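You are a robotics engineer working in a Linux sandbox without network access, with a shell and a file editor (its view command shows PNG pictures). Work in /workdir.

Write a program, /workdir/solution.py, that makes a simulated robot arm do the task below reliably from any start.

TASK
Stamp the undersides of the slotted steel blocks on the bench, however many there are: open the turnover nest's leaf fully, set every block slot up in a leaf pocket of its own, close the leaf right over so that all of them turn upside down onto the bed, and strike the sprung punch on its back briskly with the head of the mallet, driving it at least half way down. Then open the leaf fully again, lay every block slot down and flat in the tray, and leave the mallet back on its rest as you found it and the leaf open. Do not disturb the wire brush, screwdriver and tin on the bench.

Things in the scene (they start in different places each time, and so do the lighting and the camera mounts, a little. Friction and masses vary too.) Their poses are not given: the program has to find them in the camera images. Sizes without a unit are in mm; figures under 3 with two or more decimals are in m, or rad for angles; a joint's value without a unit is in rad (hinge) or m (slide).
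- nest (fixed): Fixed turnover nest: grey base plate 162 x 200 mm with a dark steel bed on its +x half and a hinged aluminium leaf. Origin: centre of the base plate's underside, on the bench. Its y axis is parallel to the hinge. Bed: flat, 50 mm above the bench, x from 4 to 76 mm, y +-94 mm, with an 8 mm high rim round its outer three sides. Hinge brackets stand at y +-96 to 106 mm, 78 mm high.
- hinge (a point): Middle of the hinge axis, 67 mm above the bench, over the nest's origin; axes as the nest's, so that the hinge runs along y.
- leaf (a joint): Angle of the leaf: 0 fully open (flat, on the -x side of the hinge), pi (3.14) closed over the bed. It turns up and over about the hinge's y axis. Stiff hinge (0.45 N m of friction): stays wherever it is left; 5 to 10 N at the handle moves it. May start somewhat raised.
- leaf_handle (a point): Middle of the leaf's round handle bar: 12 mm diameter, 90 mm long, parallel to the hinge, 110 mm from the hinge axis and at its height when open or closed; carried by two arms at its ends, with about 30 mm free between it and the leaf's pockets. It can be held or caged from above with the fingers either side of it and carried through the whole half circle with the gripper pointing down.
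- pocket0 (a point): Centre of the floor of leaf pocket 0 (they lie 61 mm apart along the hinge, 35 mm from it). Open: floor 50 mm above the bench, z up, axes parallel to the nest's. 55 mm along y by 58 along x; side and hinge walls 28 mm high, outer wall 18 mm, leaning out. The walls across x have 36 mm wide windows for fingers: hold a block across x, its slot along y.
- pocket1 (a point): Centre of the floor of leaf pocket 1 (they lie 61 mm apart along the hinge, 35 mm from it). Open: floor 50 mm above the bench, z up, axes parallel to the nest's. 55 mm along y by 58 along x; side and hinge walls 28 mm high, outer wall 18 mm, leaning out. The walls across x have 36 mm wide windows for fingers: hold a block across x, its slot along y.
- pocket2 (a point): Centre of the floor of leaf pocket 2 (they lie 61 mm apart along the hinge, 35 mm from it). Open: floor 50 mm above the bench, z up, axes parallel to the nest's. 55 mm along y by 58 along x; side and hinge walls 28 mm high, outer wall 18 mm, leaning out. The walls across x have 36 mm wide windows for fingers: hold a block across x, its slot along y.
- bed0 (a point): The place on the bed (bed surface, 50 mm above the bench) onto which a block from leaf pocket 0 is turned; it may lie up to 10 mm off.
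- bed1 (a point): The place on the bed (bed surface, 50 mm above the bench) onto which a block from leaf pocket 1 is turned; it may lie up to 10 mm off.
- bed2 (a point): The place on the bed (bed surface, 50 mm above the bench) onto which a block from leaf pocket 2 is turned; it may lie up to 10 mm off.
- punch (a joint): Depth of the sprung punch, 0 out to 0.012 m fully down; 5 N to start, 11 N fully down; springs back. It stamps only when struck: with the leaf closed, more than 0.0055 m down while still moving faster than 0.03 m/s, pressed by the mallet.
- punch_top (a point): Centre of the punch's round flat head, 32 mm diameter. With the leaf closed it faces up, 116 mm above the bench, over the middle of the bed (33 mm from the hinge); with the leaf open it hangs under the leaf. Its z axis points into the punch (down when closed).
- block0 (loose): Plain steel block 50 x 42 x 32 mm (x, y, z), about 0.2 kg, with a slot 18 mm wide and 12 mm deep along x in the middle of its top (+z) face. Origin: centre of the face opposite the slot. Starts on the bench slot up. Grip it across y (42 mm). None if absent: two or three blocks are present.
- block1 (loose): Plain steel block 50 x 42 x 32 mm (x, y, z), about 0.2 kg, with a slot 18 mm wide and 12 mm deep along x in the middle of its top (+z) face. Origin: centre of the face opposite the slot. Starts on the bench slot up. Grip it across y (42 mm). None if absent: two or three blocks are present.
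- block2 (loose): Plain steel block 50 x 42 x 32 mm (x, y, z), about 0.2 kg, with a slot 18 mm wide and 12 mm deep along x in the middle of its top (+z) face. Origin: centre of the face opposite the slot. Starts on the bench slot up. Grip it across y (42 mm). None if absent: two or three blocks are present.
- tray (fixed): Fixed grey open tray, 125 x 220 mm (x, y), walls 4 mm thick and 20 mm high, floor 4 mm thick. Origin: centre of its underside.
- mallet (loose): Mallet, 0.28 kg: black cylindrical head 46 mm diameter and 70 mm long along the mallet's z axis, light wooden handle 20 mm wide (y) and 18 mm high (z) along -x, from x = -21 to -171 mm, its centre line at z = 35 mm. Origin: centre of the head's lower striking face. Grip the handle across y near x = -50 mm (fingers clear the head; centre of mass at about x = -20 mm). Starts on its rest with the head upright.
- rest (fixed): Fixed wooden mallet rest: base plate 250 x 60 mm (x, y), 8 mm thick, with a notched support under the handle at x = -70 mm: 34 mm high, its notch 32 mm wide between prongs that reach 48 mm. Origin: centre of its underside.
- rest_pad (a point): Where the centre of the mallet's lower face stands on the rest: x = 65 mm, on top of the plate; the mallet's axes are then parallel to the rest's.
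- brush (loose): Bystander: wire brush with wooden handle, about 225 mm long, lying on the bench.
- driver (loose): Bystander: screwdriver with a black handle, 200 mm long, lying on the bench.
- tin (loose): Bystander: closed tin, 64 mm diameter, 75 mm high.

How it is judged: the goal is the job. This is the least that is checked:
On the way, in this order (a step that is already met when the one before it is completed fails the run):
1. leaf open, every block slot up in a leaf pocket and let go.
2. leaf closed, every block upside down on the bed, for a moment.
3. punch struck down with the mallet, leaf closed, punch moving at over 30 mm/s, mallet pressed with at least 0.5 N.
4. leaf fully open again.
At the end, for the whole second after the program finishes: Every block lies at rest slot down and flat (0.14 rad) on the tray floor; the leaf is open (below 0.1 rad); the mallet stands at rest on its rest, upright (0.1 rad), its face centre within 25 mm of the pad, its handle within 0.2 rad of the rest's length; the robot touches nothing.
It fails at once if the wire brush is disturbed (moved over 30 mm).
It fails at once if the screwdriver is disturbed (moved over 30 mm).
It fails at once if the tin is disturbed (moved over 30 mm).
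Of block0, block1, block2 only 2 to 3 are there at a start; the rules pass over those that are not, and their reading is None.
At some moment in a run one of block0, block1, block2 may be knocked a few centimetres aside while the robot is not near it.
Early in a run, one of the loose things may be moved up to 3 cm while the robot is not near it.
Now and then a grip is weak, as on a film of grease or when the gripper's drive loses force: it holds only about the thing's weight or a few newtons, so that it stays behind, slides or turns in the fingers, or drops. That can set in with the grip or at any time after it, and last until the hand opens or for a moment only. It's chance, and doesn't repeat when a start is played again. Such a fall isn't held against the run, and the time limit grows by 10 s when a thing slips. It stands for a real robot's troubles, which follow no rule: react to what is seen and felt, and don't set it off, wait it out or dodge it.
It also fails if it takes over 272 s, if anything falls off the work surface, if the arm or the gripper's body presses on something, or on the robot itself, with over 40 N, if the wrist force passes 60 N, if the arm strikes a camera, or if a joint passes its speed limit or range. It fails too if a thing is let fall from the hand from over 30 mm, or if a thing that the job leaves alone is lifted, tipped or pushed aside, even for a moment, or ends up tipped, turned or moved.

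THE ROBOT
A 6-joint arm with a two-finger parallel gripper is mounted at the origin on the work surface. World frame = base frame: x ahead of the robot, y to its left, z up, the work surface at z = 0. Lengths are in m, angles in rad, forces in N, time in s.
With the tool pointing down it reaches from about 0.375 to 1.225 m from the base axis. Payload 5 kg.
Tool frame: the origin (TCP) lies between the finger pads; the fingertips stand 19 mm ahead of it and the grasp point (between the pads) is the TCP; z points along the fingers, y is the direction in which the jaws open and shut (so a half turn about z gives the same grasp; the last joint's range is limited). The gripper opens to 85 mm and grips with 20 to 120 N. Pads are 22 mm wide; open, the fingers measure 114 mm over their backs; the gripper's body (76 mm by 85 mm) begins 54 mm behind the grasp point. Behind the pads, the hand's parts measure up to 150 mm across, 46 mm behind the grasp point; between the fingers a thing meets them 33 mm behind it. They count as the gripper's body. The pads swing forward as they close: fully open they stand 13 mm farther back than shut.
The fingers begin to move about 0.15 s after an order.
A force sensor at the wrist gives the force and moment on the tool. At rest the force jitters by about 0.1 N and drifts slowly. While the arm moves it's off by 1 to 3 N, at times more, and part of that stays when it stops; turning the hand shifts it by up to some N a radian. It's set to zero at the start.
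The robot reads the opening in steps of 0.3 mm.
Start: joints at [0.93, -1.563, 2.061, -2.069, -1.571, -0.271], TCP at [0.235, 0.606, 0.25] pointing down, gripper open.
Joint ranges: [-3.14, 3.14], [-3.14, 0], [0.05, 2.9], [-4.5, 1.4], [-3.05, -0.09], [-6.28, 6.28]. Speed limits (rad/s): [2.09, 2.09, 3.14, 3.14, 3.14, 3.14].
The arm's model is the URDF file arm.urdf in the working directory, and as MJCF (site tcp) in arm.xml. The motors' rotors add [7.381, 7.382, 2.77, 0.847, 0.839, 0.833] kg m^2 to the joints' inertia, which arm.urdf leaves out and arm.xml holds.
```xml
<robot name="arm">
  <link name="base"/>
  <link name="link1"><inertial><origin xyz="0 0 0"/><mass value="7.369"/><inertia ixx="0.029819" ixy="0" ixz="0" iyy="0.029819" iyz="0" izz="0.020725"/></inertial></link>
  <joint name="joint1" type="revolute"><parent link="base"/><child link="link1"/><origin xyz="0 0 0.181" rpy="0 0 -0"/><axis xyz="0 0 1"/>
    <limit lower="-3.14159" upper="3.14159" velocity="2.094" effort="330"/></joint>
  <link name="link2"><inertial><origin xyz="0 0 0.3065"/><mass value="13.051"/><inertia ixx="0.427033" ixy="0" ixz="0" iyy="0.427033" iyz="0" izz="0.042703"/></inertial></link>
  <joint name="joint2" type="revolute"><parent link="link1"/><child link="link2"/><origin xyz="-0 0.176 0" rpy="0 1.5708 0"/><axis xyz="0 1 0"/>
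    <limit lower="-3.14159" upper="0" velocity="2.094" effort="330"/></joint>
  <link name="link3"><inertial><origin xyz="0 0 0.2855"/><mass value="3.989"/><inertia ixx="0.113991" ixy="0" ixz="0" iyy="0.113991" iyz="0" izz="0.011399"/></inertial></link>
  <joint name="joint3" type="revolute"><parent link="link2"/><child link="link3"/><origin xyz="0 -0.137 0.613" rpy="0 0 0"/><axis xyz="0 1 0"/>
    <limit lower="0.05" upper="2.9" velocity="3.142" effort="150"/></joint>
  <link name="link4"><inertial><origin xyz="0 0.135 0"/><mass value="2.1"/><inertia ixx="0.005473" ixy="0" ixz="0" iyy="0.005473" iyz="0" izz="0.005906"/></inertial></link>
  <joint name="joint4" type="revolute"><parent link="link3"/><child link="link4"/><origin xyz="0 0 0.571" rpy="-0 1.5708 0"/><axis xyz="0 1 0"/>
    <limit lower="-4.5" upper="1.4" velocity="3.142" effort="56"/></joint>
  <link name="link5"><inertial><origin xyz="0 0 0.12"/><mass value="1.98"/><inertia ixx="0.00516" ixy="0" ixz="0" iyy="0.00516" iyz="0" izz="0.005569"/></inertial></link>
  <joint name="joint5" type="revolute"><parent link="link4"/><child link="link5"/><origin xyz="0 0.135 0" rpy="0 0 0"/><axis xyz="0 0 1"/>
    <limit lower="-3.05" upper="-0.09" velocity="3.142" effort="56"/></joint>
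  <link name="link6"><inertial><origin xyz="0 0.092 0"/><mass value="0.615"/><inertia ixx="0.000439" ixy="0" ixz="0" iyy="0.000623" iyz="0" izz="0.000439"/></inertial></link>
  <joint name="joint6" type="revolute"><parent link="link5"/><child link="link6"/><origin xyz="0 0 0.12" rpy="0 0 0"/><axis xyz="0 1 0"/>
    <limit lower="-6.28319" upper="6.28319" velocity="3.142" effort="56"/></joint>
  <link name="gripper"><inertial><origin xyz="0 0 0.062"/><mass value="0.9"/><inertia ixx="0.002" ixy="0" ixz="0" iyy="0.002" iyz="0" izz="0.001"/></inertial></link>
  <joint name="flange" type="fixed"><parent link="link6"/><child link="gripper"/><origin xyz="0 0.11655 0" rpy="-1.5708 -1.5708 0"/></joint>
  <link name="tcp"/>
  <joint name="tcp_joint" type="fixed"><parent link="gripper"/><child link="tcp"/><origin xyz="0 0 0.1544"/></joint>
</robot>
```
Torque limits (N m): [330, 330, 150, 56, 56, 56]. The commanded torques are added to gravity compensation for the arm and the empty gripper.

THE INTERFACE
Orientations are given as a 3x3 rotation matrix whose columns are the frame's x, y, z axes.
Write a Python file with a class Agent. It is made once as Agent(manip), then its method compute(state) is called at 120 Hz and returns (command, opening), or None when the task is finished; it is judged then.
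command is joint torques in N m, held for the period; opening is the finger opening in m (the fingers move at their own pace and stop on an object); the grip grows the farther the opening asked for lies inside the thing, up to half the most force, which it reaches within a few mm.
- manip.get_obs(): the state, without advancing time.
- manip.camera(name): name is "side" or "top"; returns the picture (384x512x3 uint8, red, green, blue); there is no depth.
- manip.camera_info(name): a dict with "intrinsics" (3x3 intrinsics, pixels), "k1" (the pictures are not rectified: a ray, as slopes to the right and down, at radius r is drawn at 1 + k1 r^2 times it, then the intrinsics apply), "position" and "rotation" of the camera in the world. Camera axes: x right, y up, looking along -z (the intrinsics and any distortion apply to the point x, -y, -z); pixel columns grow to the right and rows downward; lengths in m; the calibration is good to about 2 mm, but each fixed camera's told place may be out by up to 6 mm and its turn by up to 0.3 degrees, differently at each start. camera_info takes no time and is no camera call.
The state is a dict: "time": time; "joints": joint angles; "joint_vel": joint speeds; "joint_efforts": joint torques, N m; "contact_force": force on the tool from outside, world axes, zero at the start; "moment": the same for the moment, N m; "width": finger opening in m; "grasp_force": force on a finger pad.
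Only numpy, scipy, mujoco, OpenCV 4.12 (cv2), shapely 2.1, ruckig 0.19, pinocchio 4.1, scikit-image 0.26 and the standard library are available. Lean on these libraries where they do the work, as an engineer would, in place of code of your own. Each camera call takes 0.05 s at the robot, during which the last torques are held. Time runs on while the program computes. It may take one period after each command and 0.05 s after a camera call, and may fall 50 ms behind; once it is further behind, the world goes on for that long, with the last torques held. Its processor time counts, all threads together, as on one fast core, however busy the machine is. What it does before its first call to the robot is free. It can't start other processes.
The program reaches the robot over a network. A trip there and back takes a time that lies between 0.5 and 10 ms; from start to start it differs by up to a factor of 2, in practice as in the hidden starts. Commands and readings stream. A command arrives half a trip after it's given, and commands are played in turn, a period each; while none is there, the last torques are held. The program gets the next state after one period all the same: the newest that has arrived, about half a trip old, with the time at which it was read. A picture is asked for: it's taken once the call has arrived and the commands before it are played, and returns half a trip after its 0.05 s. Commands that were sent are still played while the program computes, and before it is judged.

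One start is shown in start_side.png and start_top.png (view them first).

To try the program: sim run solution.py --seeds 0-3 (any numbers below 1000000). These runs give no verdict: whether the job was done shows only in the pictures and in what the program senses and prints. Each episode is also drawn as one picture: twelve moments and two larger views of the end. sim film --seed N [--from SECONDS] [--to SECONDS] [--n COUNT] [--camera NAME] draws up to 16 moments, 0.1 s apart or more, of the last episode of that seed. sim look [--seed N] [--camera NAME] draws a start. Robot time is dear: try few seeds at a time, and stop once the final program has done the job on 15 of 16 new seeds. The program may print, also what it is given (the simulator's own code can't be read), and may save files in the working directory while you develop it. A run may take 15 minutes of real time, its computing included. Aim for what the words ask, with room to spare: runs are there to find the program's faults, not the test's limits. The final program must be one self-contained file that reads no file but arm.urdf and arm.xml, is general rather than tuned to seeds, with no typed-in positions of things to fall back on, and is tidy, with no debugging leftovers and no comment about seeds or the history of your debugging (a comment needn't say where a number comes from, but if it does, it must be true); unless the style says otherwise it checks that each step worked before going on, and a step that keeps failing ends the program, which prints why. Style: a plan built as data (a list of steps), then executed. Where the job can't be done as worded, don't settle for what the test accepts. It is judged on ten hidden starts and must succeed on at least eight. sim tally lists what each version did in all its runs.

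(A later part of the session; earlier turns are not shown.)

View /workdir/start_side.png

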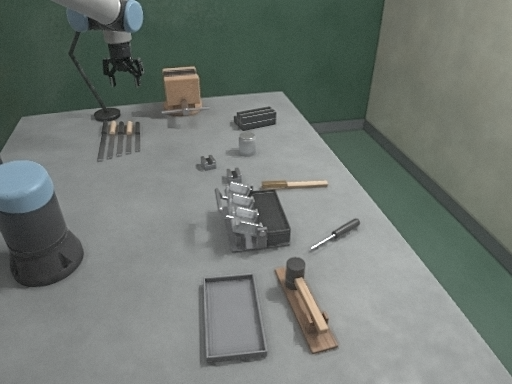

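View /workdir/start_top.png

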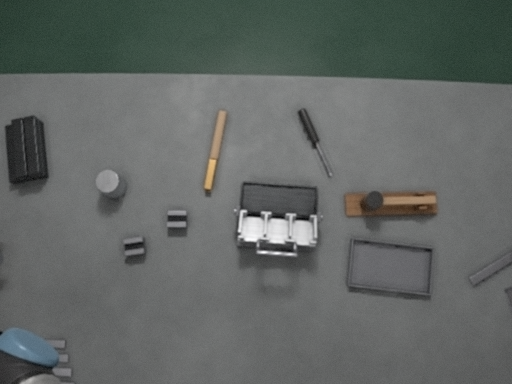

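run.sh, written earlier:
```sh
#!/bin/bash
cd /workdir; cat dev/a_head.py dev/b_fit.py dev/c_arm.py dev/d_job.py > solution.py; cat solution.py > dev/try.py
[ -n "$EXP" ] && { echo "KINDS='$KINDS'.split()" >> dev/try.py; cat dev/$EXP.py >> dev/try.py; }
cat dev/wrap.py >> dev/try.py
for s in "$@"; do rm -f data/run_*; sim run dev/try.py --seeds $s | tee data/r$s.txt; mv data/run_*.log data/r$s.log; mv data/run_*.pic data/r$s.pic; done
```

```bash
cd /workdir && wc -l dev/*.py && cat dev/a_head.py && cat dev/run.sh dev/wrap.py
```

```bash
cd /workdir && head -c 29000 dev/b_fit.py
```

```bash
cd /workdir && tail -c +29001 dev/b_fit.py; cat dev/c_arm.py
```

```bash
cd /workdir && head -c 29000 dev/d_job.py
```

```bash
cd /workdir && tail -c +29001 dev/d_job.py; cat dev/exp.py; sim tally
```

```text
   355 dev/a_head.py
   483 dev/b_fit.py
   192 dev/c_arm.py
   562 dev/d_job.py
    24 dev/dyn.py
    24 dev/exp.py
    55 dev/geo.py
    18 dev/k.py
     7 dev/mont.py
    28 dev/o.py
     7 dev/pd.py
    14 dev/pd2.py
     4 dev/pl.py
    17 dev/plot.py
    15 dev/probe.py
    15 dev/sv.py
     5 dev/sv2.py
    13 dev/t3.py
    16 dev/t4.py
     9 dev/t5.py
    13 dev/t6.py
    22 dev/tb.py
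    12 dev/tc.py
     8 dev/tc2.py
    10 dev/tm.py
    32 dev/tn.py
  1639 dev/try.py
    15 dev/ts.py
    28 dev/turn.py
    16 dev/turn2.py
    19 dev/turn3.py
    11 dev/view.py
   271 dev/vis.py
    23 dev/vp.py
    22 dev/wrap.py
    10 dev/zoom.py
  4014 total
"""Stamps the undersides of the slotted blocks in the turnover nest and lays them in the tray.

Things are found by fitting drawings of them to the camera pictures, and the cameras are corrected by
touching the nest. The job is a list of steps (see make_plan). Each is a generator that yields once per
control period, checks its own result and raises StepFailed if it did not work.
"""
from collections import Counter, deque
from contextlib import contextmanager, suppress
from dataclasses import dataclass, field, replace
from itertools import permutations, product
from typing import Callable

import cv2
import mujoco
import numpy as np
import ruckig
from scipy.optimize import least_squares
from scipy.spatial.transform import Rotation

cv2.setNumThreads(1)

MM = 1e-3
DT = 1 / 120
CELL = 2.5 * MM  # cell size of the plan views
UP = np.array([0.0, 0.0, 1.0])
QUARTER = np.pi / 2

# Sizes of the things, in their own frames.
BLOCK_SIZE, BLOCK_WEIGHT = np.array([0.050, 0.042, 0.032]), 2.0
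BED_Z, RIM_X, HINGE_Z = 0.050, 0.076, 0.067
POCKET_X, POCKET_DEPTH, ROWS = -0.035, 0.028, (-0.061, 0.0, 0.061)
HANDLE_RADIUS, BAR = 0.110, 0.012
PUNCH = (0.033, 0.0, 0.116)
TRAY_Z = 0.004
PAD_X, PLATE_Z = 0.065, 0.008
HANDLE_Z, HANDLE_WIDTH, MALLET_WEIGHT = 0.035, 0.020, 2.75
TIP, PAD_WIDTH = 0.019, 0.022

ROLL = 1.15  # a block leant over this far falls onto its next face
MALLET_GRIP = 0.046  # TCP behind the axis of the mallet's head
TIPPING = (1.85, 2.3)  # leaf angles between which the blocks tip out; passed slowly, they fly less far
STROKE = 0.0115  # commanded depth of the blow; the arm yields about 1 mm of it
PLAY = 0.018  # how much wider than a thing the fingers open to pass it
CARRY_Z = 0.132  # TCP height at which a block clears the nest even if it has slid to the fingertips
MALLET_Z = 0.192  # TCP height at which the mallet clears the punch even if its head has dropped
CLEAR_Z = 0.18  # TCP height at which the empty hand passes over everything


class StepFailed(Exception):
    pass


class Jammed(StepFailed):
    """Something lies in the way of the leaf."""


class Lost(StepFailed):
    """A block lies somewhere other than planned."""


def require(condition, reason, failure=StepFailed):
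    if not condition:
        raise failure(reason)


def rot(axis, angle):
    return spin(np.eye(3)["xyz".index(axis)] * angle)


def spin(vector):
    return Rotation.from_rotvec(vector).as_matrix()


def wrap(angle, period=2 * np.pi):
    return (angle + period / 2) % period - period / 2


@dataclass
class Frame:
    """A level frame on the bench."""
    x: float
    y: float
    yaw: float

    def point(self, x=0.0, y=0.0, z=0.0):
        return self.along(x, y, z) + (self.x, self.y, 0.0)

    def along(self, x, y, z=0.0):
        return rot("z", self.yaw) @ (x, y, z)

    def local(self, point):
        return (point - self.point()) @ rot("z", self.yaw)

    def place(self, mesh, height=0.0):
        return mesh.placed(self.point(z=height), rot("z", self.yaw))


# ---------------------------------------------------------------- drawings of the things (sizes in mm)

class Mesh:
    """Quadrilateral faces; faces of one shade (same material and normal) look alike."""
    shade_numbers = {}

    def __init__(self, quads, normals, shades):
        self.quads, self.normals, self.shades = quads, normals, shades

    @classmethod
    def prism(cls, material, outline, low, high, axis="z"):
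        ring = np.array(outline, float)
        n = len(ring)
        a, b = np.c_[ring, np.full(n, low)], np.c_[ring, np.full(n, high)]
        quads = [[a[i], a[(i + 1) % n], b[(i + 1) % n], b[i]] for i in range(n)]
        quads += [cap[[0, i, i + 1, i + 2]] for cap in (a, b) for i in range(1, n - 2, 2)]
        quads = np.roll(quads, "zxy".index(axis), axis=2) * MM
        normals = np.cross(quads[:, 2] - quads[:, 0], quads[:, 3] - quads[:, 1])
        normals *= np.sign(np.sum(normals * (quads.mean(1) - quads.mean((0, 1))), 1))[:, None]
        normals /= np.linalg.norm(normals, axis=1)[:, None]
        numbers = cls.shade_numbers
        shades = [numbers.setdefault((material, *np.round(v * 1.4)), len(numbers) + 2) for v in normals]
        return cls(quads, normals, np.array(shades))

    @classmethod
    def box(cls, material, x, y, z):
        return cls.prism(material, [(x[0], y[0]), (x[1], y[0]), (x[1], y[1]), (x[0], y[1])], *z)

    @classmethod
    def rod(cls, material, centre, radius, span, axis="z", sides=16):
        t = np.arange(sides) * 2 * np.pi / sides + np.pi / sides
        return cls.prism(material, np.c_[np.cos(t), np.sin(t)] * radius * 1.01 + centre, *span, axis)

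    @classmethod
    def join(cls, parts):
        return cls(*(np.concatenate([getattr(p, k) for p in parts]) for k in ("quads", "normals", "shades")))

    def placed(self, position, turn):
        return Mesh(self.quads @ turn.T + position, self.normals @ turn.T, self.shades)


def nest_mesh():
    box = Mesh.box
    parts = [box("base", (-81, 81), (-100, 100), (0, 9)), box("bed", (4, 80.5), (-97.5, 97.5), (9, 50)),
             box("rim", (75.5, 80.5), (-97.5, 97.5), (50, 58))]
    for s in (-1, 1):
        parts += [box("rim", (4, 75.5), (92 * s, 97.5 * s), (50, 58)),
                  box("bracket", (-13, 13), (96 * s, 106 * s), (0, 78)),
                  box("stop", (-60, -50), (62 * s, 78 * s), (9, 42)),
                  Mesh.rod("pin", (67, 0), 9, (106 * s, 109 * s), "y", 6)]
    return Mesh.join(parts)


def leaf_mesh():
    """The open leaf, about its hinge."""
    box = Mesh.box
    parts = [box("floor", (-67.5, -2), (-94.5, 94.5), (-25, -17)),
             Mesh.rod("bar", (0, -110), 6, (-48, 48), "y", 6), Mesh.rod("punch", (-33, 0), 16, (-49, -43))]
    for y in (-91.5, -30.5, 30.5, 91.5):
        posts = max(y - 13, -94.5), min(y + 13, 94.5)
        parts += [box("wall", (-64, -6), (y - 3.5, y + 3.5), (-17, 11)), box("wall", (-6, -1), posts, (-17, 11)),
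                  box("post", (-70, -67), posts, (-17, 1))]
    for y in (-45, 45):
        parts += [box("arm", (-87, -66), (y - 4.5, y + 4.5), (-21, -15)),
                  Mesh.prism("arm", [(-21, -87), (-15, -87), (3, -110), (-3, -110)], y - 4.5, y + 4.5, "y")]
    return Mesh.join(parts)


def block_mesh():
    """A block, slot up, about its centre."""
    box = Mesh.box
    return Mesh.join([box("steel", (-25, 25), (-21, -9), (-16, 16)), box("steel", (-25, 25), (9, 21), (-16, 16)),
                      box("steel", (-25, 25), (-9, 9), (-16, 3)), box("slot", (-24.5, 24.5), (-9.5, 9.5), (3, 4))])


def tray_mesh():
    box = Mesh.box
    parts = [box("tray floor", (-58.5, 58.5), (-106, 106), (0, 4))]
    for s in (-1, 1):
        parts += [box("tray", (58.5 * s, 62.5 * s), (-110, 110), (0, 20)),
                  box("tray", (-58.5, 58.5), (106 * s, 110 * s), (0, 20))]
    return Mesh.join(parts)


def rest_mesh():
    box = Mesh.box
    return Mesh.join([box("plate", (-125, 125), (-30, 30), (0, 8)), box("notch", (-78, -62), (-16, 16), (8, 34)),
                      box("notch", (-78, -62), (16, 22), (8, 48)), box("notch", (-78, -62), (-22, -16), (8, 48))])


def mallet_mesh():
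    return Mesh.join([Mesh.rod("head", (0, 0), 23, (0, 70)), Mesh.box("handle", (-171, -21), (-10, 10), (26, 44))])


NEST, LEAF, BLOCK, TRAY, REST, MALLET = (
    make() for make in (nest_mesh, leaf_mesh, block_mesh, tray_mesh, rest_mesh, mallet_mesh))
REST_WITH_MALLET = Mesh.join([REST, MALLET.placed((PAD_X, 0, PLATE_Z), np.eye(3))])
SLOT_SHADE = Mesh.shade_numbers[("slot", 0, 0, 1)]


# ---------------------------------------------------------------- seeing

class Camera:
    def __init__(self, info, blur):
        self.k, self.k1 = np.array(info["intrinsics"]), info["k1"]
        self.position, self.turn = np.array(info["position"], float), np.array(info["rotation"])
        self.blur = blur
        self.image = None
        self.empty = None  # the scene with the leaf open and no blocks
        self.without_mallet = None
        self.backdrop = None  # the scene without the thing that is sought

    def project(self, points):
        local = (points - self.position) @ self.turn
        depth = -local[..., 2]
        ray = local[..., :2] * (1, -1) / depth[..., None]
        ray = ray * (1 + self.k1 * np.sum(ray ** 2, -1, keepdims=True))
        return ray * np.diag(self.k)[:2] + self.k[:2, 2], depth

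    def sample(self, image, points):
        pixels = self.project(points)[0].astype(np.float32)
        return cv2.remap(image, pixels, None, cv2.INTER_LINEAR, borderMode=cv2.BORDER_REPLICATE)

    def plan_view(self, height, centre, half, yaw=0.0, cell=CELL):
        """The picture laid on a level plane: rows run along x, columns along y."""
        return self.sample(self.image, grid(centre, half, cell, yaw) + height * UP)

    def draw(self, mesh, window, fine, light=None, floor=0.0, hidden=None):
        """Shade number and nearness at fine x fine samples per pixel. Shade 0 is background and 1 is shadow;
        light is the shadow's reach per unit height; hidden is the nearness of other things."""
        corner, size = window

        def samples(points):
            pixels, depth = self.project(points)
            return (pixels - corner + 0.5) * fine - 0.5, depth

        shades = np.zeros(size[::-1] * fine, np.int32)
        nearness = np.zeros(shades.shape, np.float32) if hidden is None else hidden.copy()
        if light is not None:
            slant = np.r_[light, -1.0]
            lit = mesh.quads[mesh.normals @ slant < 0]
            for quad in samples(lit + (lit[..., 2:] - floor) * slant)[0]:
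                cv2.fillConvexPoly(shades, np.round(quad * 16).astype(np.int32), 1, shift=4)
        facing = np.sum(mesh.normals * (self.position - mesh.quads[:, 0]), 1) > 0.01
        quads, depth = samples(mesh.quads[facing])
        planes = np.linalg.pinv(np.dstack([quads, np.ones_like(depth)])) @ (1 / depth[..., None])
        lows = np.maximum(np.floor(quads.min(1)), 0).astype(int)
        highs = np.minimum(np.ceil(quads.max(1)) + 1, size * fine).astype(int)
        outlines = np.round((quads - lows[:, None]) * 16).astype(np.int32)
        index = np.arange(max(shades.shape), dtype=np.float32)
        faces = zip(outlines, planes[..., 0].astype(np.float32), lows, highs, mesh.shades[facing])
        for outline, (a, b, c), (u0, v0), (u1, v1), shade in faces:
            if u1 > u0 and v1 > v0:
                inside = cv2.fillConvexPoly(np.zeros((v1 - v0, u1 - u0), np.uint8), outline, 1, shift=4)
                near = (a * index[u0:u1] + (b * index[v0:v1] + c)[:, None]) * inside
                front = near > nearness[v0:v1, u0:u1]
                np.copyto(nearness[v0:v1, u0:u1], near, where=front)
                np.copyto(shades[v0:v1, u0:u1], shade, where=front)
        return shades, nearness

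    def covered(self, things, grow=0, light_at=None):
        """The pixels that meshes cover, with their shadows if the light is given."""
        mask = np.zeros(self.image.shape[:2], np.uint8)
        whole = np.zeros(2, int), np.array(mask.shape[::-1])
        for mesh in things:
            light = light_at(mesh.quads[0, 0]) if light_at else None
            mask |= self.draw(mesh, whole, 1, light, mesh.quads[..., 2].min())[0] > 0
        return cv2.dilate(mask, cv2.getStructuringElement(cv2.MORPH_ELLIPSE, (2 * grow + 1,) * 2)) > 0

    def painted_out(self, hole, keep=False):
        """The picture with a hole filled in from round about; pixels to keep are neither filled nor used."""
        source = (~(hole | keep))[..., None].astype(np.float32)
        sums = sum(weight * cv2.GaussianBlur(np.dstack([self.image * source, source]), (0, 0), blur)
                   for weight, blur in ((1, 2), (0.01, 10)))
        return np.where((hole & ~np.asarray(keep))[..., None], sums[..., :3] / (sums[..., 3:] + 1e-12), self.image)


def grid(centre, half, cell, yaw=0.0):
    x, y = np.meshgrid(*(np.arange(-round(h / cell), round(h / cell) + 1) * cell for h in half), indexing="ij")
    return np.dstack([x, y, np.zeros_like(x)]) @ rot("z", yaw).T + (centre[0], centre[1], 0)


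def difference(image, other):
    return np.abs(cv2.GaussianBlur(image - other, (0, 0), 0.8)).mean(2)


def brightness(view):
    return np.log(view.mean(2) + 8)


def woodiness(view):
    return np.log((view[..., 0] + 8) / (view[..., 2] + 8))


def shade_and_wood(view):
    return np.dstack([brightness(view), woodiness(view)])


def wood_tones(view):
    """Mostly hue, which shadows do not change."""
    return shade_and_wood(view) * np.float32([25, 100])


def detail(layer, blur=2.5):
    return layer - cv2.GaussianBlur(layer, (0, 0), blur)


def ridges(layer):
    return np.sqrt(np.abs(detail(layer, 2.0)) + 0.005)


class Pattern:
    """The rough look of a thing from above: rectangles (tone, x0, x1, y0, y1 in mm) at one height."""

    def __init__(self, height, period, step, reading, enhance, rectangles, method=cv2.TM_CCOEFF_NORMED):
        self.height, self.reading, self.enhance, self.method = height, reading, enhance, method
        self.yaws = np.arange(0, period - 1e-6, np.radians(step))
        self.templates = [self.paint(rectangles, yaw) for yaw in self.yaws]

    def paint(self, rectangles, yaw, fine=4):
        corners = np.array([[(x0, y0), (x1, y0), (x1, y1), (x0, y1)] for _, x0, x1, y0, y1 in rectangles])
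        corners = corners @ rot("z", yaw)[:2, :2].T * MM / CELL
        low = np.floor(corners.min((0, 1))).astype(int) - 4
        size = np.ceil(corners.max((0, 1))).astype(int) + 5 - low
        canvas = np.zeros((*size * fine, np.size(rectangles[0][0])), np.float32)
        for (tone, *_), outline in zip(rectangles, (corners - low + 0.5) * fine - 0.5):
            cv2.fillConvexPoly(canvas, np.round(outline[:, ::-1]).astype(np.int32), tone)
        canvas = cv2.resize(canvas, tuple(size[::-1]), interpolation=cv2.INTER_AREA)
        return self.enhance(cv2.GaussianBlur(canvas, (0, 0), 0.9)), -low

    def search(self, camera, centre, half, count=1, apart=0.04, floor=0.0):
        """The best matches as rows of x, y, yaw, correlation."""
        layer = self.enhance(self.reading(camera.plan_view(floor + self.height, centre, half)))
        scores = np.full((len(self.yaws), *layer.shape[:2]), -1, np.float32)
        for score, (template, (row, column)) in zip(scores, self.templates):
            match = cv2.matchTemplate(layer, template, self.method)
            score[row:row + match.shape[0], column:column + match.shape[1]] = match
        best, places = scores.max(0), []
        for _ in range(count):
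            _, score, _, (column, row) = cv2.minMaxLoc(best)
            offset = (np.array([row, column]) - np.array(best.shape) // 2) * CELL
            places.append([*(centre[:2] + offset), self.yaws[scores[:, row, column].argmax()], score])
            cv2.circle(best, (column, row), int(apart / CELL), -1, -1)
        return np.array(places)


NEST_LOOK = Pattern(0.058, 2 * np.pi, 5, brightness, lambda layer: detail(layer, 4.0),
                    [(-0.8, -5, 80, -97, 97), (-0.55, 6, 75, -92, 92), (0.1, -68, -5, -95, 95)]
                    + [(0.3, x, 7, y - w, y + w) for y in (-92, -31, 31, 92) for x, w in ((-62, 4), (0, 12))])
BLOCK_LOOK = Pattern(0.031, np.pi, 10, shade_and_wood, detail,
                     [((-0.15, 0), -29, 29, -25, 25), ((0.5, 0), -25, 25, -21, 21), ((-0.6, 0), -25, 25, -9, 9)])
TRAY_LOOK = Pattern(0.014, np.pi, 4, brightness, ridges, [(-0.3, -63, 63, -111, 111), (0.0, -57, 57, -104, 104)])
REST_LOOK = Pattern(0.008, np.pi, 5, woodiness, np.asarray, [(1.0, -125, 125, -30, 30)])
MALLET_LOOK = Pattern(0.06, 2 * np.pi, 5, shade_and_wood, lambda layer: detail(layer, 8.0),
                      [((0.3, 0.6), -171, -21, -10, 10)]
                      + [((-0.5, -0.9), -x, x, -y, y) for x, y in ((23, 8), (19, 14), (14, 19), (8, 23))], cv2.TM_CCOEFF)


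#!/bin/bash
cd /workdir; cat dev/a_head.py dev/b_fit.py dev/c_arm.py dev/d_job.py > solution.py; cat solution.py > dev/try.py
[ -n "$EXP" ] && { echo "KINDS='$KINDS'.split()" >> dev/try.py; cat dev/$EXP.py >> dev/try.py; }
cat dev/wrap.py >> dev/try.py
for s in "$@"; do rm -f data/run_*; sim run dev/try.py --seeds $s | tee data/r$s.txt; mv data/run_*.log data/r$s.log; mv data/run_*.pic data/r$s.pic; done

import pickle, time as _t
_Base=Agent
class Agent(_Base):
    def __init__(s,m):
        super().__init__(m); s.log=[]; s.pics=[]; s.fn='/workdir/data/run_%d'%(_t.time()*1000)
        cap=Scene.capture
        def c(sc):
            cap(sc)
            pickle.dump(dict(t=s.arm.time,top=sc.top.image.astype(np.float16),side=sc.side.image.astype(np.uint8),info={n:m.camera_info(n) for n in('top','side')},pos=(sc.top.position,sc.side.position),turn=sc.side.turn,bd=[None if k.backdrop is None else k.backdrop.astype(np.float16) for k in sc.cameras],
               fr=[None if f is None else (f.x,f.y,f.yaw) for f in (sc.nest,sc.tray,sc.rest)],light=sc.light),open(s.fn+'.pic','ab'))
        Scene.capture=c
    def compute(s,st):
        r=super().compute(st); a=s.arm
        g=st['grasp_force']; weak=a.held is not None and a.held>.015 and g<35
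        if weak!=getattr(s,'wk',False): s.wk=weak; print(f'   [grip {"weak" if weak else "ok/over"} t={a.time:.2f} g={g:.1f} w={a.width:.4f} z={a.tcp[2]:.3f}]')
        if s.log and st['time']-s.log[-1][0]>2.5: print(f'   [computed {st["time"]-s.log[-1][0]:.1f} s]')
        s.log.append(np.r_[st['time'],a.tcp,a.goal,st['contact_force'],st['moment'],st['width'],st['grasp_force'],a.opening,a.push,a.joints])
        if len(s.log)>=30 or r is None:
            with open(s.fn+'.log','ab') as f: f.write(np.array(s.log).tobytes())
            s.log=[]
        return r
```

```text
class Patch:
    """The pixels round a thing, to be explained by a drawing of it whose colours are left free.

    The background is a smooth tone or, if the surroundings are given, the camera's backdrop picture."""

    def __init__(self, camera, mesh, margin=7, fine=4, reading=np.asarray, surroundings=None):
        self.camera, self.fine = camera, fine
        pixels = camera.project(mesh.quads)[0].reshape(-1, 2)
        limit = np.array(camera.image.shape[1::-1])
        low = np.clip(pixels.min(0) - margin, 0, limit - 8).astype(int)
        high = np.clip(pixels.max(0) + margin + 1, low + 8, limit).astype(int)
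        self.window, crop = (low, high - low), np.s_[low[1]:high[1], low[0]:high[0]]
        w, h = high - low
        hull = cv2.convexHull(np.round(pixels - low).astype(np.int32))
        mask = cv2.fillConvexPoly(np.zeros((h, w), np.uint8), hull, 1)
        self.mask = cv2.polylines(mask, [hull], True, 1, 2 * margin).astype(bool)
        usual = None if surroundings is None else np.median(camera.backdrop[::8, ::8], (0, 1))
        glint = np.inf if usual is None else 1.4 * usual
        colours = reading(np.minimum(camera.image[crop], glint))[self.mask]
        self.colours = colours - colours.mean(0)
        v, u = np.nonzero(self.mask)
        self.slopes = np.c_[u / w - 0.5, v / h - 0.5].astype(np.float32)
        self.pixel = np.kron(np.arange(h * w).reshape(h, w), np.ones((fine, fine), int))
        self.hidden = self.backdrop = None
        if surroundings is not None:
            self.hidden = 0.998 * camera.draw(surroundings, self.window, fine)[1]
            self.backdrop = np.minimum(camera.backdrop[crop], glint)[self.mask] - colours.mean(0)
            self.slot = 0.48 * usual - colours.mean(0)
            self.dark = SLOT_SHADE if camera.turn[2, 2] > 0.9 else -1  # seen from the side, a slot may gleam

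    def residual(self, mesh, light=None, floor=0.0):
        shades = self.camera.draw(mesh, self.window, self.fine, light, floor, self.hidden)[0]
        used = np.flatnonzero(np.bincount(shades.ravel()))
        column = np.zeros(used[-1] + 1, int)
        column[used] = np.arange(len(used))
        cover = np.bincount((self.pixel * len(used) + column[shades]).ravel(), minlength=self.mask.size * len(used))
        cover = cover.reshape(*self.mask.shape, -1).astype(np.float32) / self.fine ** 2
        ground, shadow = cover[..., used < 2].sum(2), cover[..., used == 1].sum(2)
        cover = cv2.GaussianBlur(cover, (5, 5), self.camera.blur).reshape(cover.shape)[self.mask]
        if self.backdrop is None:
            basis, target = np.c_[cover, self.slopes * cover[:, :1]], self.colours
        else:  # the floor of a slot has to be dark, or a plain face could pass for it
            bare = cover[:, used < 2].sum(1, keepdims=True)
            halos = [cv2.GaussianBlur(layer, (0, 0), blur)[self.mask] for layer, blur in ((1 - ground, 4), (shadow, 2))]
            basis = np.c_[cover[:, used != self.dark], np.transpose(halos) * bare]
            target = (self.colours - self.backdrop * bare
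                      - self.slot * cover[:, used == self.dark].sum(1, keepdims=True))
        gram = basis.T @ basis + 0.05 * np.eye(basis.shape[1], dtype=np.float32)
        return (basis @ np.linalg.solve(gram, basis.T @ target) - target).ravel()


def misfit(residual):
    return np.mean(np.sqrt(1 + (residual / 6) ** 2) - 1)


def refine(residual, start, steps, rounds=12):
    """Robust least squares. Drawings are discrete, so derivatives are taken over whole steps."""
    start, steps = np.array(start, float), np.array(steps)
    first = np.full(len(start), 2.0)
    latest, side = None, 1

    def value(u):
        nonlocal latest
        latest = residual(start + (u - first) * steps).astype(float)
        return latest

    def slope(u):
        nonlocal side
        side = -side
        return np.stack([(residual(start + (u - first + side * e) * steps) - latest) * side
                         for e in np.eye(len(start))], 1)

    fit = least_squares(value, first, slope, loss="soft_l1", f_scale=6, max_nfev=rounds, ftol=1e-3, xtol=1e-2)
    return start + (fit.x - first) * steps, misfit(fit.fun)


def best(fits):
    return min(fits, key=lambda fit: fit[1])


def stand(mesh, pose, height=0.0):
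    return Frame(*pose[:3]).place(mesh, height)


def nest_with_leaf(angle):
    return Mesh.join([NEST, LEAF.placed(HINGE_Z * UP, rot("y", angle))])


POSE_STEPS = [0.8 * MM, 0.8 * MM, 0.01]
LIGHT_STEPS = [0.07, 0.07]
SLOT_DOWN = rot("x", np.pi)
# The ways a block can fill the same box, less the half turn that leaves it unchanged.
LIES = [turn for turn in Rotation.create_group("O").as_matrix().round() if turn[:, 0].sum() > 0]


@dataclass
class Block:
    centre: np.ndarray
    turn: np.ndarray
    seen_in: np.ndarray = None  # the top picture in which it was found

    @classmethod
    def lying(cls, pose, floor, lie=np.eye(3)):
        return cls(np.r_[pose[:2], floor + np.abs(lie[2]) @ BLOCK_SIZE / 2], rot("z", pose[2]) @ lie)

    @property
    def yaw(self):
        return np.arctan2(self.turn[1, 0], self.turn[0, 0])

    @property
    def height(self):
        return np.abs(self.turn[2]) @ BLOCK_SIZE

    @property
    def bottom(self):
        return self.centre[2] - self.height / 2

    @property
    def level(self):
        return np.abs(self.turn[2]).max() > np.cos(0.12)

    def faces(self, slot):
        """Whether it lies flat with the slot up (1) or down (-1)."""
        return self.level and self.turn[2, 2] * slot > 0.5

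    def mesh(self):
        return BLOCK.placed(self.centre, self.turn)


def meshes(blocks):
    return [block.mesh() for block in blocks]


class Relief:
    """Height map of the known things on the bench."""
    CELL, SIZE, CORNER = 2 * MM, (800, 1200), np.array([0.0, -0.8])

    def __init__(self, mesh):
        self.mesh = mesh
        self.map = np.zeros(self.SIZE, np.float32)
        for quad in sorted(mesh.quads[mesh.normals[:, 2] > 0.2], key=lambda quad: quad[:, 2].max()):
            outline = np.round((quad[:, :2] - self.CORNER) / self.CELL * 16).astype(np.int32)
            cv2.fillConvexPoly(self.map, outline[:, ::-1].copy(), float(quad[:, 2].max()), shift=4)

    def at(self, points):
        cells = np.clip(np.round((points[..., :2] - self.CORNER) / self.CELL), 0, np.array(self.SIZE) - 1).astype(int)
        return self.map[cells[..., 0], cells[..., 1]]

    def under(self, centre, half, yaw=0.0):
        return self.at(grid(centre, half, self.CELL, yaw))


class Scene:
    """What the cameras show."""
    CENTRE, HALF = np.array([0.6, 0.0]), (0.35, 0.6)  # the part of the bench that is searched

    def __init__(self, manip):
        self.manip = manip
        self.top = Camera(manip.camera_info("top"), blur=0.85)
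        self.side = Camera(manip.camera_info("side"), blur=0.45)
        self.cameras = self.top, self.side
        self.nest = self.tray = self.rest = self.light = self.leaf_angle = None

    def capture(self):
        for camera, name, frames in ((self.top, "top", 2), (self.side, "side", 1)):
            camera.image = np.mean([self.manip.camera(name) for _ in range(frames)], 0, dtype=np.float32)

    def light_at(self, point):
        """Shadows fan out from a lamp about 2 m up; self.light holds for the nest."""
        return self.light + (point[:2] - self.nest.point()[:2]) / 2.0

    # -- the fixed things

    def find_nest(self):
        *pose, score = NEST_LOOK.search(self.top, self.CENTRE, self.HALF)[0]
        require(score > 0.3, "the nest is not to be seen")
        drawing = stand(nest_with_leaf(0.35), pose)
        above, beside = Patch(self.top, drawing, 8, 3), Patch(self.side, drawing, 12, 3)
        light = min(product(np.arange(-0.9, 1, 0.3), repeat=2), key=lambda l: misfit(above.residual(drawing, l)))
        p, _ = refine(lambda p: above.residual(stand(nest_with_leaf(p[3]), p), p[4:]), [*pose, 0.35, *light],
                      POSE_STEPS + [0.04] + LIGHT_STEPS)
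        self.nest, self.light = Frame(*p[:3]), p[4:]
        seen, _ = best(refine(lambda s: beside.residual(stand(nest_with_leaf(s[2]), [*s[:2], p[2]]), self.light),
                              [*p[:2], angle], [1.5 * MM, 3 * MM, 0.04], 10) for angle in (0.1, 0.35, 0.6))
        self.side.position[:2] += p[:2] - seen[:2]
        self.find_leaf()
        self.nest = self.fit(nest_with_leaf(self.leaf_angle), p[:3])

    def find_leaf(self):
        sweep = self.nest.place(Mesh.join([nest_with_leaf(angle) for angle in np.linspace(0, np.pi, 7)]))
        patches = [Patch(camera, sweep, 4, 3) for camera in self.cameras]

        def cost(angle):
            drawing = self.nest.place(nest_with_leaf(angle))
            return sum(np.log(misfit(patch.residual(drawing, self.light))) for patch in patches)

        rough = min(np.linspace(0, np.pi, 40), key=cost)
        self.leaf_angle = min(np.clip(rough + np.linspace(-0.06, 0.06, 9), 0, np.pi), key=cost)

    def fit(self, mesh, pose):
        patch = Patch(self.top, stand(mesh, pose))
        return Frame(*refine(lambda p: patch.residual(stand(mesh, p), self.light), pose, POSE_STEPS)[0])

    def find_tray(self):
        *pose, score = TRAY_LOOK.search(self.top, self.CENTRE, self.HALF)[0]
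        require(score > 0.45, "the tray is not to be seen")
        self.tray = self.fit(TRAY, pose)

    def find_rest(self):
        """The rest, with the mallet on it to tell its ends apart."""
        x, y, yaw, score = REST_LOOK.search(self.top, self.CENTRE, self.HALF)[0]
        require(score > 0.6, "the mallet's rest is not to be seen")
        patch = Patch(self.top, stand(REST, (x, y, yaw)), 8, reading=wood_tones)
        self.rest = Frame(*best(refine(lambda p: patch.residual(stand(REST_WITH_MALLET, p)), (x, y, yaw + flip),
                                       POSE_STEPS, 16) for flip in (0, np.pi))[0])

    def align_side_camera(self, blocks):
        """Shifts and turns the side camera until it agrees with the top one about all that has been found."""
        side, pivot = self.side, self.nest.point(z=BED_Z)
        position, turn = side.position, side.turn
        drawings = [self.nest.place(nest_with_leaf(self.leaf_angle)), self.tray.place(TRAY),
                    self.rest.place(REST_WITH_MALLET), *meshes(blocks)]
        patches = [Patch(side, drawing, 5, 3) for drawing in drawings]
        weights = [0.7, 1, 1] + [2] * len(blocks)

        def residual(p):
            side.position, side.turn = pivot + spin(p[3:]) @ (position - pivot) + p[:3], spin(p[3:]) @ turn
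            return np.concatenate([weight * patch.residual(drawing, self.light)
                                   for weight, patch, drawing in zip(weights, patches, drawings)])

        residual(refine(residual, np.zeros(6), [1.2 * MM] * 3 + [0.003] * 3)[0])

    def correct(self, nest):
        """Takes over the nest's true pose and moves the cameras, and all they have seen, to agree."""
        shift = nest.point() - self.nest.point()
        for camera in self.cameras:
            camera.position += shift
        for frame in (self.tray, self.rest):
            frame.x, frame.y = frame.point()[:2] + shift[:2]
        self.nest = nest

    def relief(self, blocks=()):
        return Relief(Mesh.join([self.nest.place(nest_with_leaf(self.leaf_angle or 0.0)), self.tray.place(TRAY),
                                 self.rest.place(REST_WITH_MALLET), *meshes(blocks)]))

    def free_spot(self):
        """A bare place on the bench, with room beside it for the hand to lean over."""
        clutter = cv2.GaussianBlur(np.abs(detail(brightness(self.top.image), 4.0)), (0, 0), 1.5)
        relief = self.relief()

        def cost(spot):
            area = np.r_[grid(spot.point(), (0.085, 0.07), 5 * MM, spot.yaw).reshape(-1, 3),
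                         grid(spot.point(0, 0.15), (0.06, 0.1), 5 * MM, spot.yaw).reshape(-1, 3)]
            seen = max(self.top.sample(clutter, area[None] + 0.02 * UP).max(), 0.02)
            return seen + 10 * relief.at(area).max() + 0.02 * np.linalg.norm(spot.point() - self.nest.point())

        return min((Frame(radius * np.cos(bearing), radius * np.sin(bearing), bearing)
                    for radius in np.arange(0.41, 0.6, 0.03) for bearing in np.arange(-0.8, 0.85, 0.08)), key=cost)

    # -- the mallet

    def find_mallet(self, fell_at=None):
        """Centre of the mallet's face, and its attitude. It is sought on its rest unless it fell somewhere."""
        rest = self.rest.place(REST)
        near = self.rest.point() if fell_at is None else fell_at
        starts = [(*self.rest.point(PAD_X)[:2], self.rest.yaw), *MALLET_LOOK.search(self.top, near, (0.28, 0.28), 3, 0.02)[:, :3]]
        on_rest = [p for p in starts if abs(self.rest.local(np.r_[p[:2], 0])[1]) < 0.03 and abs(wrap(p[2] - self.rest.yaw)) < 0.3]
        patch = Patch(self.top, Mesh.join([rest] + [stand(MALLET, p, PLATE_Z) for p in on_rest]), 5, reading=wood_tones)

        def residual(pose):
            return patch.residual(Mesh.join([rest, stand(MALLET, pose, PLATE_Z)]))

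        pose, _ = best(refine(residual, start, POSE_STEPS) for start in on_rest)
        gain = np.std(residual(pose)) / np.std(patch.residual(rest))
        print('   mallet gain',round(gain,2))
        if gain < 0.7:
            if fell_at is None:
                self.note_without_mallet(np.r_[pose[:2], PLATE_Z], rot("z", pose[2]))
            return np.r_[pose[:2], PLATE_Z], rot("z", pose[2])
        require(self.top.without_mallet is not None, "the mallet is not on its rest")
        return self.find_fallen_mallet(starts[1:])

    def find_fallen_mallet(self, starts):
        relief = Relief(Mesh.join([self.nest.place(nest_with_leaf(self.leaf_angle or 0.0)), self.tray.place(TRAY),
                                   self.rest.place(REST)]))
        fits = []
        for start in starts:
            frame = Frame(*start)
            head, tail = (relief.under(frame.point(x), (0.015, 0.012), frame.yaw).max() for x in (0, -0.155))
            room = frame.place(Mesh.box("room", (-185, 40), (-45, 45), (min(head, tail) / MM, max(head, tail) / MM + 75)))
            for camera in self.cameras:
                camera.backdrop = camera.without_mallet
            patches = [Patch(camera, room, 3, 2, surroundings=relief.mesh) for camera in self.cameras]

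            def residual(centre, turn):
                mesh = MALLET.placed(centre - HANDLE_Z * turn[:, 2], turn)
                return np.concatenate([patch.residual(mesh, self.light_at(centre), min(head, tail)) for patch in patches])

            bare = residual(-UP, np.eye(3))
            for roll, height in ((0, HANDLE_Z), (QUARTER, 0.023)):
                turn = rot("z", frame.yaw) @ rot("y", -np.arctan2(head + height - tail - 0.012, 0.17)) @ rot("x", roll)
                p, cost = refine(lambda p: residual(p[:3], spin(p[3:]) @ turn), [*frame.point(z=head + height), 0, 0, 0],
                                 [2 * MM] * 3 + [0.04] * 3, 16)
                fits.append(((p[:3], spin(p[3:]) @ turn), (cost - misfit(bare)) * len(bare)))
        print('   fallen mallet',[(f[0][0].round(3),f[0][1][2].round(2),round(f[1])) for f in fits])
        centre, turn = best(fits)[0]
        return centre - HANDLE_Z * turn[:, 2], turn

    def note_without_mallet(self, face, turn):
        for camera in self.cameras:
            camera.without_mallet = camera.painted_out(camera.covered([MALLET.placed(face, turn)], 1))

    # -- blocks where they are meant to be

    def fit_block(self, pose, floor, lie=np.eye(3)):
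        """The block that fits best near a pose, and the share of the picture it leaves unexplained."""
        patch = Patch(self.top, Block.lying(pose, floor, lie).mesh(), 7 if floor == 0 else 3, 5)

        def residual(p):
            return patch.residual(Block.lying(p, floor, lie).mesh(), p[3:], floor)

        p, _ = refine(residual, [*pose[:3], *self.light_at(np.array(pose))], [0.7 * MM, 0.7 * MM, 0.03] + LIGHT_STEPS, 14)
        return Block.lying(p, floor, lie), residual(p).std() / patch.colours.std()

    def bench_blocks(self):
        """The blocks that stand slot up on the bench."""
        found, relief = [], self.relief()
        for *pose, score in BLOCK_LOOK.search(self.top, self.CENTRE, self.HALF, 10):
            if score > 0.55 and not relief.under(pose, (0.02, 0.016), pose[2]).any():
                block, doubt = self.fit_block(pose, 0.0)
                if score > 0.68 or doubt < 0.42:
                    found.append(block)
        return found

    def tone(self, x, y, half, height):
        """Mean brightness of a level rectangle over the nest."""
        return brightness(self.top.plan_view(height, self.nest.point(x, y), half, self.nest.yaw, MM)).mean()

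    def pocket_blocks(self):
        """The blocks that show their dark slot in a pocket, by their row."""
        found = {}
        for y in ROWS:
            def contrast(x):
                slot, *lands = (self.tone(x + d, y, (0.003, 0.015), BED_Z + 0.03) for d in (0, -0.015, 0.015))
                return min(lands) - slot

            x = max(POCKET_X + np.arange(-0.012, 0.0121, 0.002), key=contrast)
            if contrast(x) > 0.25:
                found[y] = Block.lying([*self.nest.point(x, y)[:2], self.nest.yaw + QUARTER], BED_Z)
        return found

    def bed_blocks(self):
        """The blocks that show a plain face on the dark bed."""
        middle, cell = self.nest.point(0.04), 2 * MM
        view = brightness(self.top.plan_view(BED_Z + BLOCK_SIZE[2], middle, (0.038, 0.096), self.nest.yaw, cell))
        bright = cv2.blur(np.minimum(view - np.percentile(view[4:], 15), 0.9), (25, 21))
        bright[:10], bright[-10:], bright[:, :11], bright[:, -11:] = 0, 0, 0, 0
        found = []
        while bright.max() > 0.4:
            row, column = np.unravel_index(bright.argmax(), bright.shape)
            x, y = (middle + self.nest.along(*(np.array([row, column]) - np.array(bright.shape) // 2) * cell))[:2]
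            fit = self.fit_block([x, y, self.nest.yaw + QUARTER], BED_Z, SLOT_DOWN)
            if fit[1] > 0.35:
                fit = best([fit] + [self.fit_block([x, y, self.nest.yaw + yaw], BED_Z, SLOT_DOWN) for yaw in (0, 1, -1)])
            print('   bedfit',round(bright.max(),2),round(fit[1],2))
            found.append(fit[0])
            bright[:, max(column - 21, 0):column + 22] = 0
        return sorted(found, key=lambda block: self.nest.local(block.centre)[1])

    # -- blocks anywhere, any way up

    def note_empty(self, blocks):
        fixed = self.relief().mesh
        for camera in self.cameras:
            camera.empty = camera.painted_out(camera.covered(meshes(blocks), 4, self.light_at), camera.covered([fixed], 1))

    def note_backdrop(self, block, others):
        """Keeps the pictures with this block painted out, to find it against wherever it ends up."""
        for camera in self.cameras:
            hole = camera.covered([block.mesh()], 5, self.light_at) & ~camera.covered(meshes(others), 1)
            camera.backdrop = np.where(hole[..., None], camera.empty, camera.image)

    def note_missing(self, blocks):
        """Makes backdrops that hold only these blocks, to find another against."""
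        for camera in self.cameras:
            camera.backdrop = np.where(camera.covered(meshes(blocks), 1, self.light_at)[..., None], camera.image, camera.empty)

    def has_moved(self, block):
        """Whether the block's place has changed since the pictures in which it was last seen."""
        changes = difference(self.top.image, block.seen_in)[self.top.covered([block.mesh()])]
        return np.percentile(changes, 80) > 12

    def find_block(self, near, others, expected=None):
        """The block that the pictures show and the backdrops lack. An expected pose is preferred if it fits."""
        relief = self.relief(others)
        points = grid(near, (0.14, 0.14), 4 * MM)
        points[..., 2] = cv2.medianBlur(relief.at(points), 5) + 0.02
        change = sum(weight * camera.sample(cv2.blur(np.minimum(difference(camera.image, camera.backdrop), 30), (15, 15)), points)
                     for weight, camera in zip((1, 0.6), self.cameras))
        change *= 1 - 2 * np.linalg.norm(points[..., :2] - near[:2], axis=2)
        require(change.max() > 6, "the block is nowhere to be seen")
        guess = points.reshape(-1, 3)[change.argmax()]
        return replace(BlockSearch(self, relief, guess).run(expected), seen_in=self.top.image)


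SP=15000
class BlockSearch:
    """Fits a block of unknown attitude to both pictures near a guessed place."""

    def __init__(self, scene, relief, guess):
        self.relief, self.guess, self.tuning = relief, guess, [*scene.light_at(guess), 0, 0]
        ground = relief.under(guess, (0.03, 0.03))
        room = Mesh.rod("room", guess[:2] / MM, 55, (ground.min() / MM, ground.max() / MM + 45), sides=8)
        self.patches = [Patch(camera, room, 2, 3, surroundings=relief.mesh) for camera in scene.cameras]

    def residual(self, block, tuning=None, views=2):
        """Tuning is the light and how far the side camera is out (x, z) in this place."""
        *light, x, z = self.tuning if tuning is None else tuning
        return np.concatenate([weight * patch.residual(BLOCK.placed(block.centre + shift, block.turn), light, block.bottom + shift[2])
                               for weight, shift, patch in zip((1, 0.7), np.array([(0, 0, 0), (x, 0, z)]), self.patches[:views])]
                              + [[SP * x, SP * z]])

    def fit_level(self, block, rounds, coarse=1.0):
        def moved(p):
            return Block(block.centre + (p[0], p[1], 0), rot("z", p[2]) @ block.turn)

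        p, cost = refine(lambda p: self.residual(moved(p), p[3:]), [0, 0, 0, *self.tuning],
                         coarse * np.array([MM, MM, 0.04] + LIGHT_STEPS + [MM, MM]), rounds)
        return moved(p), cost, p[3:]

    def fit_free(self, block, rounds, coarse=1.0):
        def moved(p):
            return Block(block.centre + p[:3], spin(p[3:]) @ block.turn)

        p, cost = refine(lambda p: self.residual(moved(p)), np.zeros(6),
                         coarse * np.array([MM, MM, 1.5 * MM, 0.06, 0.06, 0.05]), rounds)
        return moved(p), cost

    def best_of(self, fit, starts, keep=3):
        """Fits all starts roughly and the best of them well."""
        rough = sorted((fit(start, 6, 2.0) for start in starts), key=lambda result: result[1])
        fine = [fit(result[0], 10) for result in rough[:keep]]
        self.dbg += [(f[0].turn[2].round(1).tolist(), round(float(f[1]), 3)) for f in fine] + ['|']
        return best(fine)

    def best_lie(self, block):
        """The best fit among all ways of lying level in the place of this block."""
        side = block.turn[:, np.abs(block.turn[2]).argmin()]
        pose = [*block.centre[:2], np.arctan2(side[1], side[0])]
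        return self.best_of(self.fit_level, [Block.lying(pose, block.bottom, lie) for lie in LIES])

    def confirm(self, expected):
        """The expected block, unless it fits badly or worse than one lying another way."""
        block, cost, self.tuning = self.best_of(self.fit_level, [expected])
        bare, rival = misfit(self.residual(Block(-UP, np.eye(3)))), self.best_lie(block)[1]
        print('   confirm', round(cost, 3), round(rival, 3), round(bare, 3))
        return block if cost < min(1.1 * rival, 0.6 * bare) else None

    def scan(self):
        """The most promising level poses for each face down, from the top picture alone."""
        places = [(point, floor) for point in grid(self.guess, (0.021, 0.021), 0.007).reshape(-1, 3) for floor in
                  np.unique(np.percentile(self.relief.under(point, (0.015, 0.015)), (25, 90), method="nearest"))]
        for lie, count in ((np.eye(3), 6), (SLOT_DOWN, 6), (rot("x", QUARTER), 12), (rot("y", QUARTER), 12)):
            blocks = [Block.lying([*point[:2], n * np.pi / 6], floor, lie) for point, floor in places for n in range(count)]
            blocks.sort(key=lambda block: misfit(self.residual(block, views=1)))
            yield from sorted(blocks[:30], key=lambda block: misfit(self.residual(block)))[:3]

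    def run(self, expected):
        self.dbg = []
        if expected is not None and (block := self.confirm(expected)):
            return block
        block, cost, self.tuning = first = self.best_of(self.fit_level, self.scan())
        block, cost, self.tuning = best([first, self.best_lie(block)])
        if np.ptp(self.relief.under(block.centre, (0.034, 0.034))) > 6 * MM:  # it may lean on something
            leans = [spin(rot("z", yaw) @ (0.5, 0, 0)) for yaw in block.yaw + np.arange(4) * QUARTER]
            rough = self.best_of(self.fit_free, [block] + [Block(block.centre, lean @ block.turn) for lean in leans], 2)[0]
            free, free_cost = self.best_of(self.fit_free, [Block(rough.centre, rough.turn @ lie) for lie in LIES])
            if free_cost < (0.75 if free.level else 0.88) * cost:
                block = free
        print('   search', self.dbg, block.centre.round(3), block.turn[2].round(2))
        return block
```

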